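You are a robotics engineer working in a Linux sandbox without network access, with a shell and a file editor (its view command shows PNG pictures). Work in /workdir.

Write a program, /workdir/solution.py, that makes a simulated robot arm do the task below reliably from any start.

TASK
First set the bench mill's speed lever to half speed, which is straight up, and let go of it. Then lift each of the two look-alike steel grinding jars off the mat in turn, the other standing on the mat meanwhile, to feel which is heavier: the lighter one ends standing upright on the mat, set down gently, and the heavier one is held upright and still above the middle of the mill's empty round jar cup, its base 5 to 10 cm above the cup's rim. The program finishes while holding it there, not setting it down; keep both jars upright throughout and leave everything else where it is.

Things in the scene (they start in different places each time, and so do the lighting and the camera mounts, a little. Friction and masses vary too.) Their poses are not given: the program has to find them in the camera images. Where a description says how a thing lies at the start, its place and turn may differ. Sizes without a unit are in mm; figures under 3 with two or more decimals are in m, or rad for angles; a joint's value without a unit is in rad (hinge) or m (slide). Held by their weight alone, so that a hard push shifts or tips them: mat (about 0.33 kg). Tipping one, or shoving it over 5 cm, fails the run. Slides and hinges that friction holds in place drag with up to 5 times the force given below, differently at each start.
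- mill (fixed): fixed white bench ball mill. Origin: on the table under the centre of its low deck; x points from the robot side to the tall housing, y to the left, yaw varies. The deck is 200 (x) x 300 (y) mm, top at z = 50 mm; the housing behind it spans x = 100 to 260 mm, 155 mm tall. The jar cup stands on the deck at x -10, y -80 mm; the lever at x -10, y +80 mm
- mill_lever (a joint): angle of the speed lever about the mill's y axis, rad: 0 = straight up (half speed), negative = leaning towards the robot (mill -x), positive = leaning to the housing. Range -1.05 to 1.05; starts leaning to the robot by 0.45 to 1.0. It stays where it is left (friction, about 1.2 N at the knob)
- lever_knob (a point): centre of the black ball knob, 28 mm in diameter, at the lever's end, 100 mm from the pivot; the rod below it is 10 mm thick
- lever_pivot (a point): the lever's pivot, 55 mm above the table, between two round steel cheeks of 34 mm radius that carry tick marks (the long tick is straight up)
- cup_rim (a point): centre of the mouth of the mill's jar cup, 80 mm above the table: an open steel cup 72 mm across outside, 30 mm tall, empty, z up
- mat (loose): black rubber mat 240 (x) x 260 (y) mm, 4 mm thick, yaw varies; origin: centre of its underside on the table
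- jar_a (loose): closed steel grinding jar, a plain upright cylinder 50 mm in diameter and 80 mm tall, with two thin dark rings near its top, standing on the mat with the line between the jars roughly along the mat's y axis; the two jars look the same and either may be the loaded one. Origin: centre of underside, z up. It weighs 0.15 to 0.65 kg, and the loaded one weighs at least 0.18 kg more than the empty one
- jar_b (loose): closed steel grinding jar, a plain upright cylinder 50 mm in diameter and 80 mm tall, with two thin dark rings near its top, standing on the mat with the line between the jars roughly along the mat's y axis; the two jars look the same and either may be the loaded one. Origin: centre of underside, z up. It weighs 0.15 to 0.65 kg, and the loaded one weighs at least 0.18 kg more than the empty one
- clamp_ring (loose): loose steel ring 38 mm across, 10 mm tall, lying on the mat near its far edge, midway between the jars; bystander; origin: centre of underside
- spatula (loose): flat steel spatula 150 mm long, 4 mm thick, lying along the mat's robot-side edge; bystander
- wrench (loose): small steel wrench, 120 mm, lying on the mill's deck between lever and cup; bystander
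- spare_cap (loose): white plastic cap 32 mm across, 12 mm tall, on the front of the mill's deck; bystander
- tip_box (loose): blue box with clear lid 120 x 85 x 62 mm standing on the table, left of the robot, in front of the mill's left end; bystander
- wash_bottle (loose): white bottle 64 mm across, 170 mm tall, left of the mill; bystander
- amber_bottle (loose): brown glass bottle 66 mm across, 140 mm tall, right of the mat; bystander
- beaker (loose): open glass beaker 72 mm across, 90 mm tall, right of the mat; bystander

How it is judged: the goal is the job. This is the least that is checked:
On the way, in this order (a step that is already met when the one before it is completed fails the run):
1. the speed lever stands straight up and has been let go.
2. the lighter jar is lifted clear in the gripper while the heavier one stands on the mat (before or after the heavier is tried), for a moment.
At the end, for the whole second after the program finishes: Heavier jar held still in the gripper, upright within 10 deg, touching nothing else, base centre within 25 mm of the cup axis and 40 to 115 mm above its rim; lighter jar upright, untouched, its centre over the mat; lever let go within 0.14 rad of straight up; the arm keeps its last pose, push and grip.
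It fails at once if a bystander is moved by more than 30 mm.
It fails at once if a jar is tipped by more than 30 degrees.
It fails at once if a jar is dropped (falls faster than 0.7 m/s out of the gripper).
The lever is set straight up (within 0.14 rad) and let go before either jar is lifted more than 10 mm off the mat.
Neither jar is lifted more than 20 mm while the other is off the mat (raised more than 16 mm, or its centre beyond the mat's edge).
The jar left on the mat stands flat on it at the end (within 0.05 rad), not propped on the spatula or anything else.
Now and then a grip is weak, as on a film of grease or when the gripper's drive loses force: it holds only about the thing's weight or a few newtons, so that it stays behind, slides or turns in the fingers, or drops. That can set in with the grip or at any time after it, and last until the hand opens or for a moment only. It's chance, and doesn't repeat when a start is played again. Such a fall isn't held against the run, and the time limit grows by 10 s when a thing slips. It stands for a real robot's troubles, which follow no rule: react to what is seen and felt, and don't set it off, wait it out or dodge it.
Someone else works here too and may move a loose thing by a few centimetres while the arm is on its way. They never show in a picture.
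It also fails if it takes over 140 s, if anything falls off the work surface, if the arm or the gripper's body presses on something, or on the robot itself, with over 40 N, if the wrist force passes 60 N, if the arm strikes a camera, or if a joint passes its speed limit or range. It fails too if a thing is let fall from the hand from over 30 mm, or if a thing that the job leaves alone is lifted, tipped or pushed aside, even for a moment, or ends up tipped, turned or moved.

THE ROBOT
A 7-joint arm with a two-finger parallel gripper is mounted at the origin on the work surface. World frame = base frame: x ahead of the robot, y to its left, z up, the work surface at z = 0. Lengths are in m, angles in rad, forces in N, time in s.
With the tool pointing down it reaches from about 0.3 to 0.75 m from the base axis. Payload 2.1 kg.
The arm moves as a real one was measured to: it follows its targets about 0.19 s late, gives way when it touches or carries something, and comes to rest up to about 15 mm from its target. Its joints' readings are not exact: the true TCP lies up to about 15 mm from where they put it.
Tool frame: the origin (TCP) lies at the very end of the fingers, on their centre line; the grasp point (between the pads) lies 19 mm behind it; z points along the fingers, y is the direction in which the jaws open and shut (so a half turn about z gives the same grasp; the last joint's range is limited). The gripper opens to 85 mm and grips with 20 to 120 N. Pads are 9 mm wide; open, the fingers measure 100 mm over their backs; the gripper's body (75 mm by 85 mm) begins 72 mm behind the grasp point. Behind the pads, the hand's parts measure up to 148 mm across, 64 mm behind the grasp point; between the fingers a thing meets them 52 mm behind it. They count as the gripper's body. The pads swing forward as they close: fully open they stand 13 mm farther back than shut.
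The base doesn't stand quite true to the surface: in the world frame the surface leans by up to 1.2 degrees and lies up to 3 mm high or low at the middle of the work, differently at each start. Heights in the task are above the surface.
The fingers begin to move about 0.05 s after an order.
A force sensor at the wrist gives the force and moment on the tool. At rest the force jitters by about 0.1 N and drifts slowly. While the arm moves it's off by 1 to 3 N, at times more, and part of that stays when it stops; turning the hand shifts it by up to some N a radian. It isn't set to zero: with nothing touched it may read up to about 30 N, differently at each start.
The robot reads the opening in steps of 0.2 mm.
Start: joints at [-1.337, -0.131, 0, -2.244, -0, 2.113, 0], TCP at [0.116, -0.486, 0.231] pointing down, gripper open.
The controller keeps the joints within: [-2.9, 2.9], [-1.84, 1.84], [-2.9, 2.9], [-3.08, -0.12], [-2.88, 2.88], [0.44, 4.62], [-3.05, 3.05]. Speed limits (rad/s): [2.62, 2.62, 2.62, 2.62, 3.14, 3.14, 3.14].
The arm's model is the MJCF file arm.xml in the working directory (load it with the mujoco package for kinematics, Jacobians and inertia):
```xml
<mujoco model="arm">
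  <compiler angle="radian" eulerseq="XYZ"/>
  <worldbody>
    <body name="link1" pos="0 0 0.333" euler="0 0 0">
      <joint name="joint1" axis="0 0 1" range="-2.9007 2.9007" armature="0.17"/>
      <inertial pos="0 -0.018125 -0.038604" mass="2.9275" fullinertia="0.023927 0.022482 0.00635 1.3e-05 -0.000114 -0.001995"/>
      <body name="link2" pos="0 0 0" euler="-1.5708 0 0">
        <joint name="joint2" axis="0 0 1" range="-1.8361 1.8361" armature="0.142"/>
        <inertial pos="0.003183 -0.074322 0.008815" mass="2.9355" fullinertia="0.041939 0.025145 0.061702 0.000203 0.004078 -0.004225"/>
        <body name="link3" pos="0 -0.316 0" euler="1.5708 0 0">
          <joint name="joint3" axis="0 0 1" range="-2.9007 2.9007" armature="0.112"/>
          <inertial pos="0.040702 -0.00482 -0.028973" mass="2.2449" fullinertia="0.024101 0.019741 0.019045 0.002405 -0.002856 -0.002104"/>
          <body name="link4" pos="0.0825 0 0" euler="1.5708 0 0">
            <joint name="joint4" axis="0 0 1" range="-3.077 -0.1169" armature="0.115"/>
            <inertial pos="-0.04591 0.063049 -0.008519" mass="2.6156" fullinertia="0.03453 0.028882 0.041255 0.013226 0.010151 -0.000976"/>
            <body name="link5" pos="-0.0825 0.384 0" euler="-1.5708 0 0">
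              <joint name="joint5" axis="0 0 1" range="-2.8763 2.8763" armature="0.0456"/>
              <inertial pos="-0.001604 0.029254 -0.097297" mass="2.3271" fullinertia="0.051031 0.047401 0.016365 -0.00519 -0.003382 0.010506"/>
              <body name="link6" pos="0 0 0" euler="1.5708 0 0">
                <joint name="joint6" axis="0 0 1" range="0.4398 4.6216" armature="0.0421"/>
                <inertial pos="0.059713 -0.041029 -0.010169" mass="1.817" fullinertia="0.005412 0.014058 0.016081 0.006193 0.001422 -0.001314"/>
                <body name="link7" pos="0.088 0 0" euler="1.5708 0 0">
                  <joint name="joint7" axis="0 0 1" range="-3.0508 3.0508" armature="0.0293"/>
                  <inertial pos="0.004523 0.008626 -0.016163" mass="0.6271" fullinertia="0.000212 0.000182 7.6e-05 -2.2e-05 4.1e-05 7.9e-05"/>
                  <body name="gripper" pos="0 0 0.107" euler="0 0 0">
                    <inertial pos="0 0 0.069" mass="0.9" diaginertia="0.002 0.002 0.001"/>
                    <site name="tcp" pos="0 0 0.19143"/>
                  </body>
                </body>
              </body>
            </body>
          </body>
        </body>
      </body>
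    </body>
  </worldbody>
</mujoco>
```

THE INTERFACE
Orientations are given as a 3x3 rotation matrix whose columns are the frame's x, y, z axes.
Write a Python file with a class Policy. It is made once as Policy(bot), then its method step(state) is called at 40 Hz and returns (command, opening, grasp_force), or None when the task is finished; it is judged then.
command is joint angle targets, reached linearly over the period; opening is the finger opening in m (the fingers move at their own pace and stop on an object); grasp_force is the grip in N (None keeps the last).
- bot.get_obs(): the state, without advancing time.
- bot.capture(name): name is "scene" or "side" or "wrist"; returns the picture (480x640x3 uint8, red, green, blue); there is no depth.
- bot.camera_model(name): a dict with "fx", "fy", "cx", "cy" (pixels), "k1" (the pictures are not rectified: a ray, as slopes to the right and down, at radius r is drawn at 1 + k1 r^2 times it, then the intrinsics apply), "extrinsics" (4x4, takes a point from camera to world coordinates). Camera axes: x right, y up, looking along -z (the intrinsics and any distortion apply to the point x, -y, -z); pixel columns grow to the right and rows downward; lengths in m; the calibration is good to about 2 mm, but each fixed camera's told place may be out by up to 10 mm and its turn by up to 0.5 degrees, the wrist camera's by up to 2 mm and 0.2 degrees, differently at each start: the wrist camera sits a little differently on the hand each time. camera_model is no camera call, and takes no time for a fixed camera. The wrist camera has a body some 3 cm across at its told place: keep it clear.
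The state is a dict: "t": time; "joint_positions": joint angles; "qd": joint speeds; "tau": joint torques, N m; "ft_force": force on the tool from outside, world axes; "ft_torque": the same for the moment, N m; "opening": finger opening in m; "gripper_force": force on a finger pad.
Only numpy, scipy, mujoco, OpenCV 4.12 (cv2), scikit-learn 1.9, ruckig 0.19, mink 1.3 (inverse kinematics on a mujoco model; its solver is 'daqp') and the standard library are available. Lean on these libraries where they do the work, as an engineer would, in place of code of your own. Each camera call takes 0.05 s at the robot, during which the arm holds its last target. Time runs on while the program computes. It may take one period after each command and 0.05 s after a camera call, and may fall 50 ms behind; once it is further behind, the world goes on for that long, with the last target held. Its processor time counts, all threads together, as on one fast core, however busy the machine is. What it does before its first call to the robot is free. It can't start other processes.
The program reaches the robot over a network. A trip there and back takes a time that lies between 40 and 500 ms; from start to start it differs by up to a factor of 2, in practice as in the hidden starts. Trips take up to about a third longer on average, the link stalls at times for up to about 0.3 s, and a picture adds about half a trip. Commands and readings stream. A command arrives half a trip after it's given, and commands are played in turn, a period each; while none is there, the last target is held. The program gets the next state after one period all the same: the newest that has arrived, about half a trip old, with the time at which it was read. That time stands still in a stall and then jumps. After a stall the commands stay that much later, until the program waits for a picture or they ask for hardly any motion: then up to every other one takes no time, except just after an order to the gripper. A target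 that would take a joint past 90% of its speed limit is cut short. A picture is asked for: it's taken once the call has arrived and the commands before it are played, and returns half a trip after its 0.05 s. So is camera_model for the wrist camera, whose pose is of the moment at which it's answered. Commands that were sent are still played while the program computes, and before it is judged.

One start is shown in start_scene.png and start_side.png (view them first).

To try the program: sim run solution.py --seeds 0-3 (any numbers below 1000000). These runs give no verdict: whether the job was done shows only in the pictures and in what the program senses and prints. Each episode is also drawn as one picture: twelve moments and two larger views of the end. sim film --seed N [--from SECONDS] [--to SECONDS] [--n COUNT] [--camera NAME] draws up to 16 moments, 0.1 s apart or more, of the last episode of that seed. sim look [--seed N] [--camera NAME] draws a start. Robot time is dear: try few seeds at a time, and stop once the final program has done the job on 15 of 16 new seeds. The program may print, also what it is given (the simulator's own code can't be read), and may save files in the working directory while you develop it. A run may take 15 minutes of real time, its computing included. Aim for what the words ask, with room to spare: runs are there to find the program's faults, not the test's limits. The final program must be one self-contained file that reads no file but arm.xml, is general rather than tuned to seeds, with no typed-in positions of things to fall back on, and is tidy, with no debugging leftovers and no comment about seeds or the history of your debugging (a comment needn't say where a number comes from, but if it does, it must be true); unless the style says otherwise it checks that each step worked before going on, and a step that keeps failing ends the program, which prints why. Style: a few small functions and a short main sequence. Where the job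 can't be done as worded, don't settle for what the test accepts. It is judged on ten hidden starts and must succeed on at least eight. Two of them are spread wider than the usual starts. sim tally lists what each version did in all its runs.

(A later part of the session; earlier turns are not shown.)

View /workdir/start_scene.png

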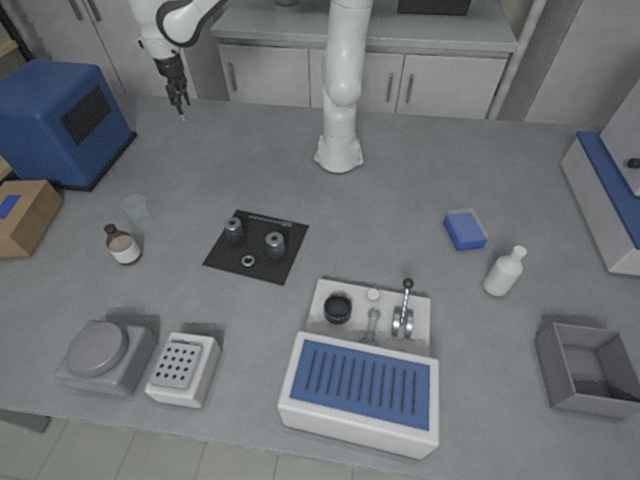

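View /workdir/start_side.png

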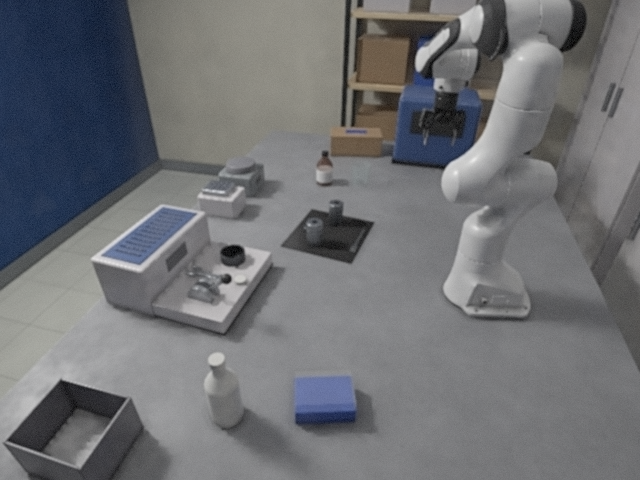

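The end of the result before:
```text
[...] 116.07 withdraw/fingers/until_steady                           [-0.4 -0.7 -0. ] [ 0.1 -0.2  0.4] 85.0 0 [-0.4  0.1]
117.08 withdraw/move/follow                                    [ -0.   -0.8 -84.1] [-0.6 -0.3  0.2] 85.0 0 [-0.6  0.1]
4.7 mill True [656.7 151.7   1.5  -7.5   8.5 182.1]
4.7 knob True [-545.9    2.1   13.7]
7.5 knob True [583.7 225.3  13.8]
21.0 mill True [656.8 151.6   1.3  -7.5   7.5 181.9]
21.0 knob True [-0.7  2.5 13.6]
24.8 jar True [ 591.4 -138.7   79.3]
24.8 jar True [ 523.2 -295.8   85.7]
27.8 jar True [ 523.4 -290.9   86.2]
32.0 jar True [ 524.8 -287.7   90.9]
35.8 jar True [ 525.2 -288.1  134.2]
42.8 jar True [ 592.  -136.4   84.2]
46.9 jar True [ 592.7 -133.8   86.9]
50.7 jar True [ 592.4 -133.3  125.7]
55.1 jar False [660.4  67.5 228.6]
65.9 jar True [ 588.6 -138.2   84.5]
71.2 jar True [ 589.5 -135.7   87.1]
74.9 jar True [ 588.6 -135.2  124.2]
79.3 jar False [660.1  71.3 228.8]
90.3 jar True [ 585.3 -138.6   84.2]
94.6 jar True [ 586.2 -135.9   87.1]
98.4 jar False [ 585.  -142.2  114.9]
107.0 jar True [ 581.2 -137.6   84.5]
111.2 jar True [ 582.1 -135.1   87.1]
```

View /workdir/pics/m.png

View /workdir/pics/plot.png

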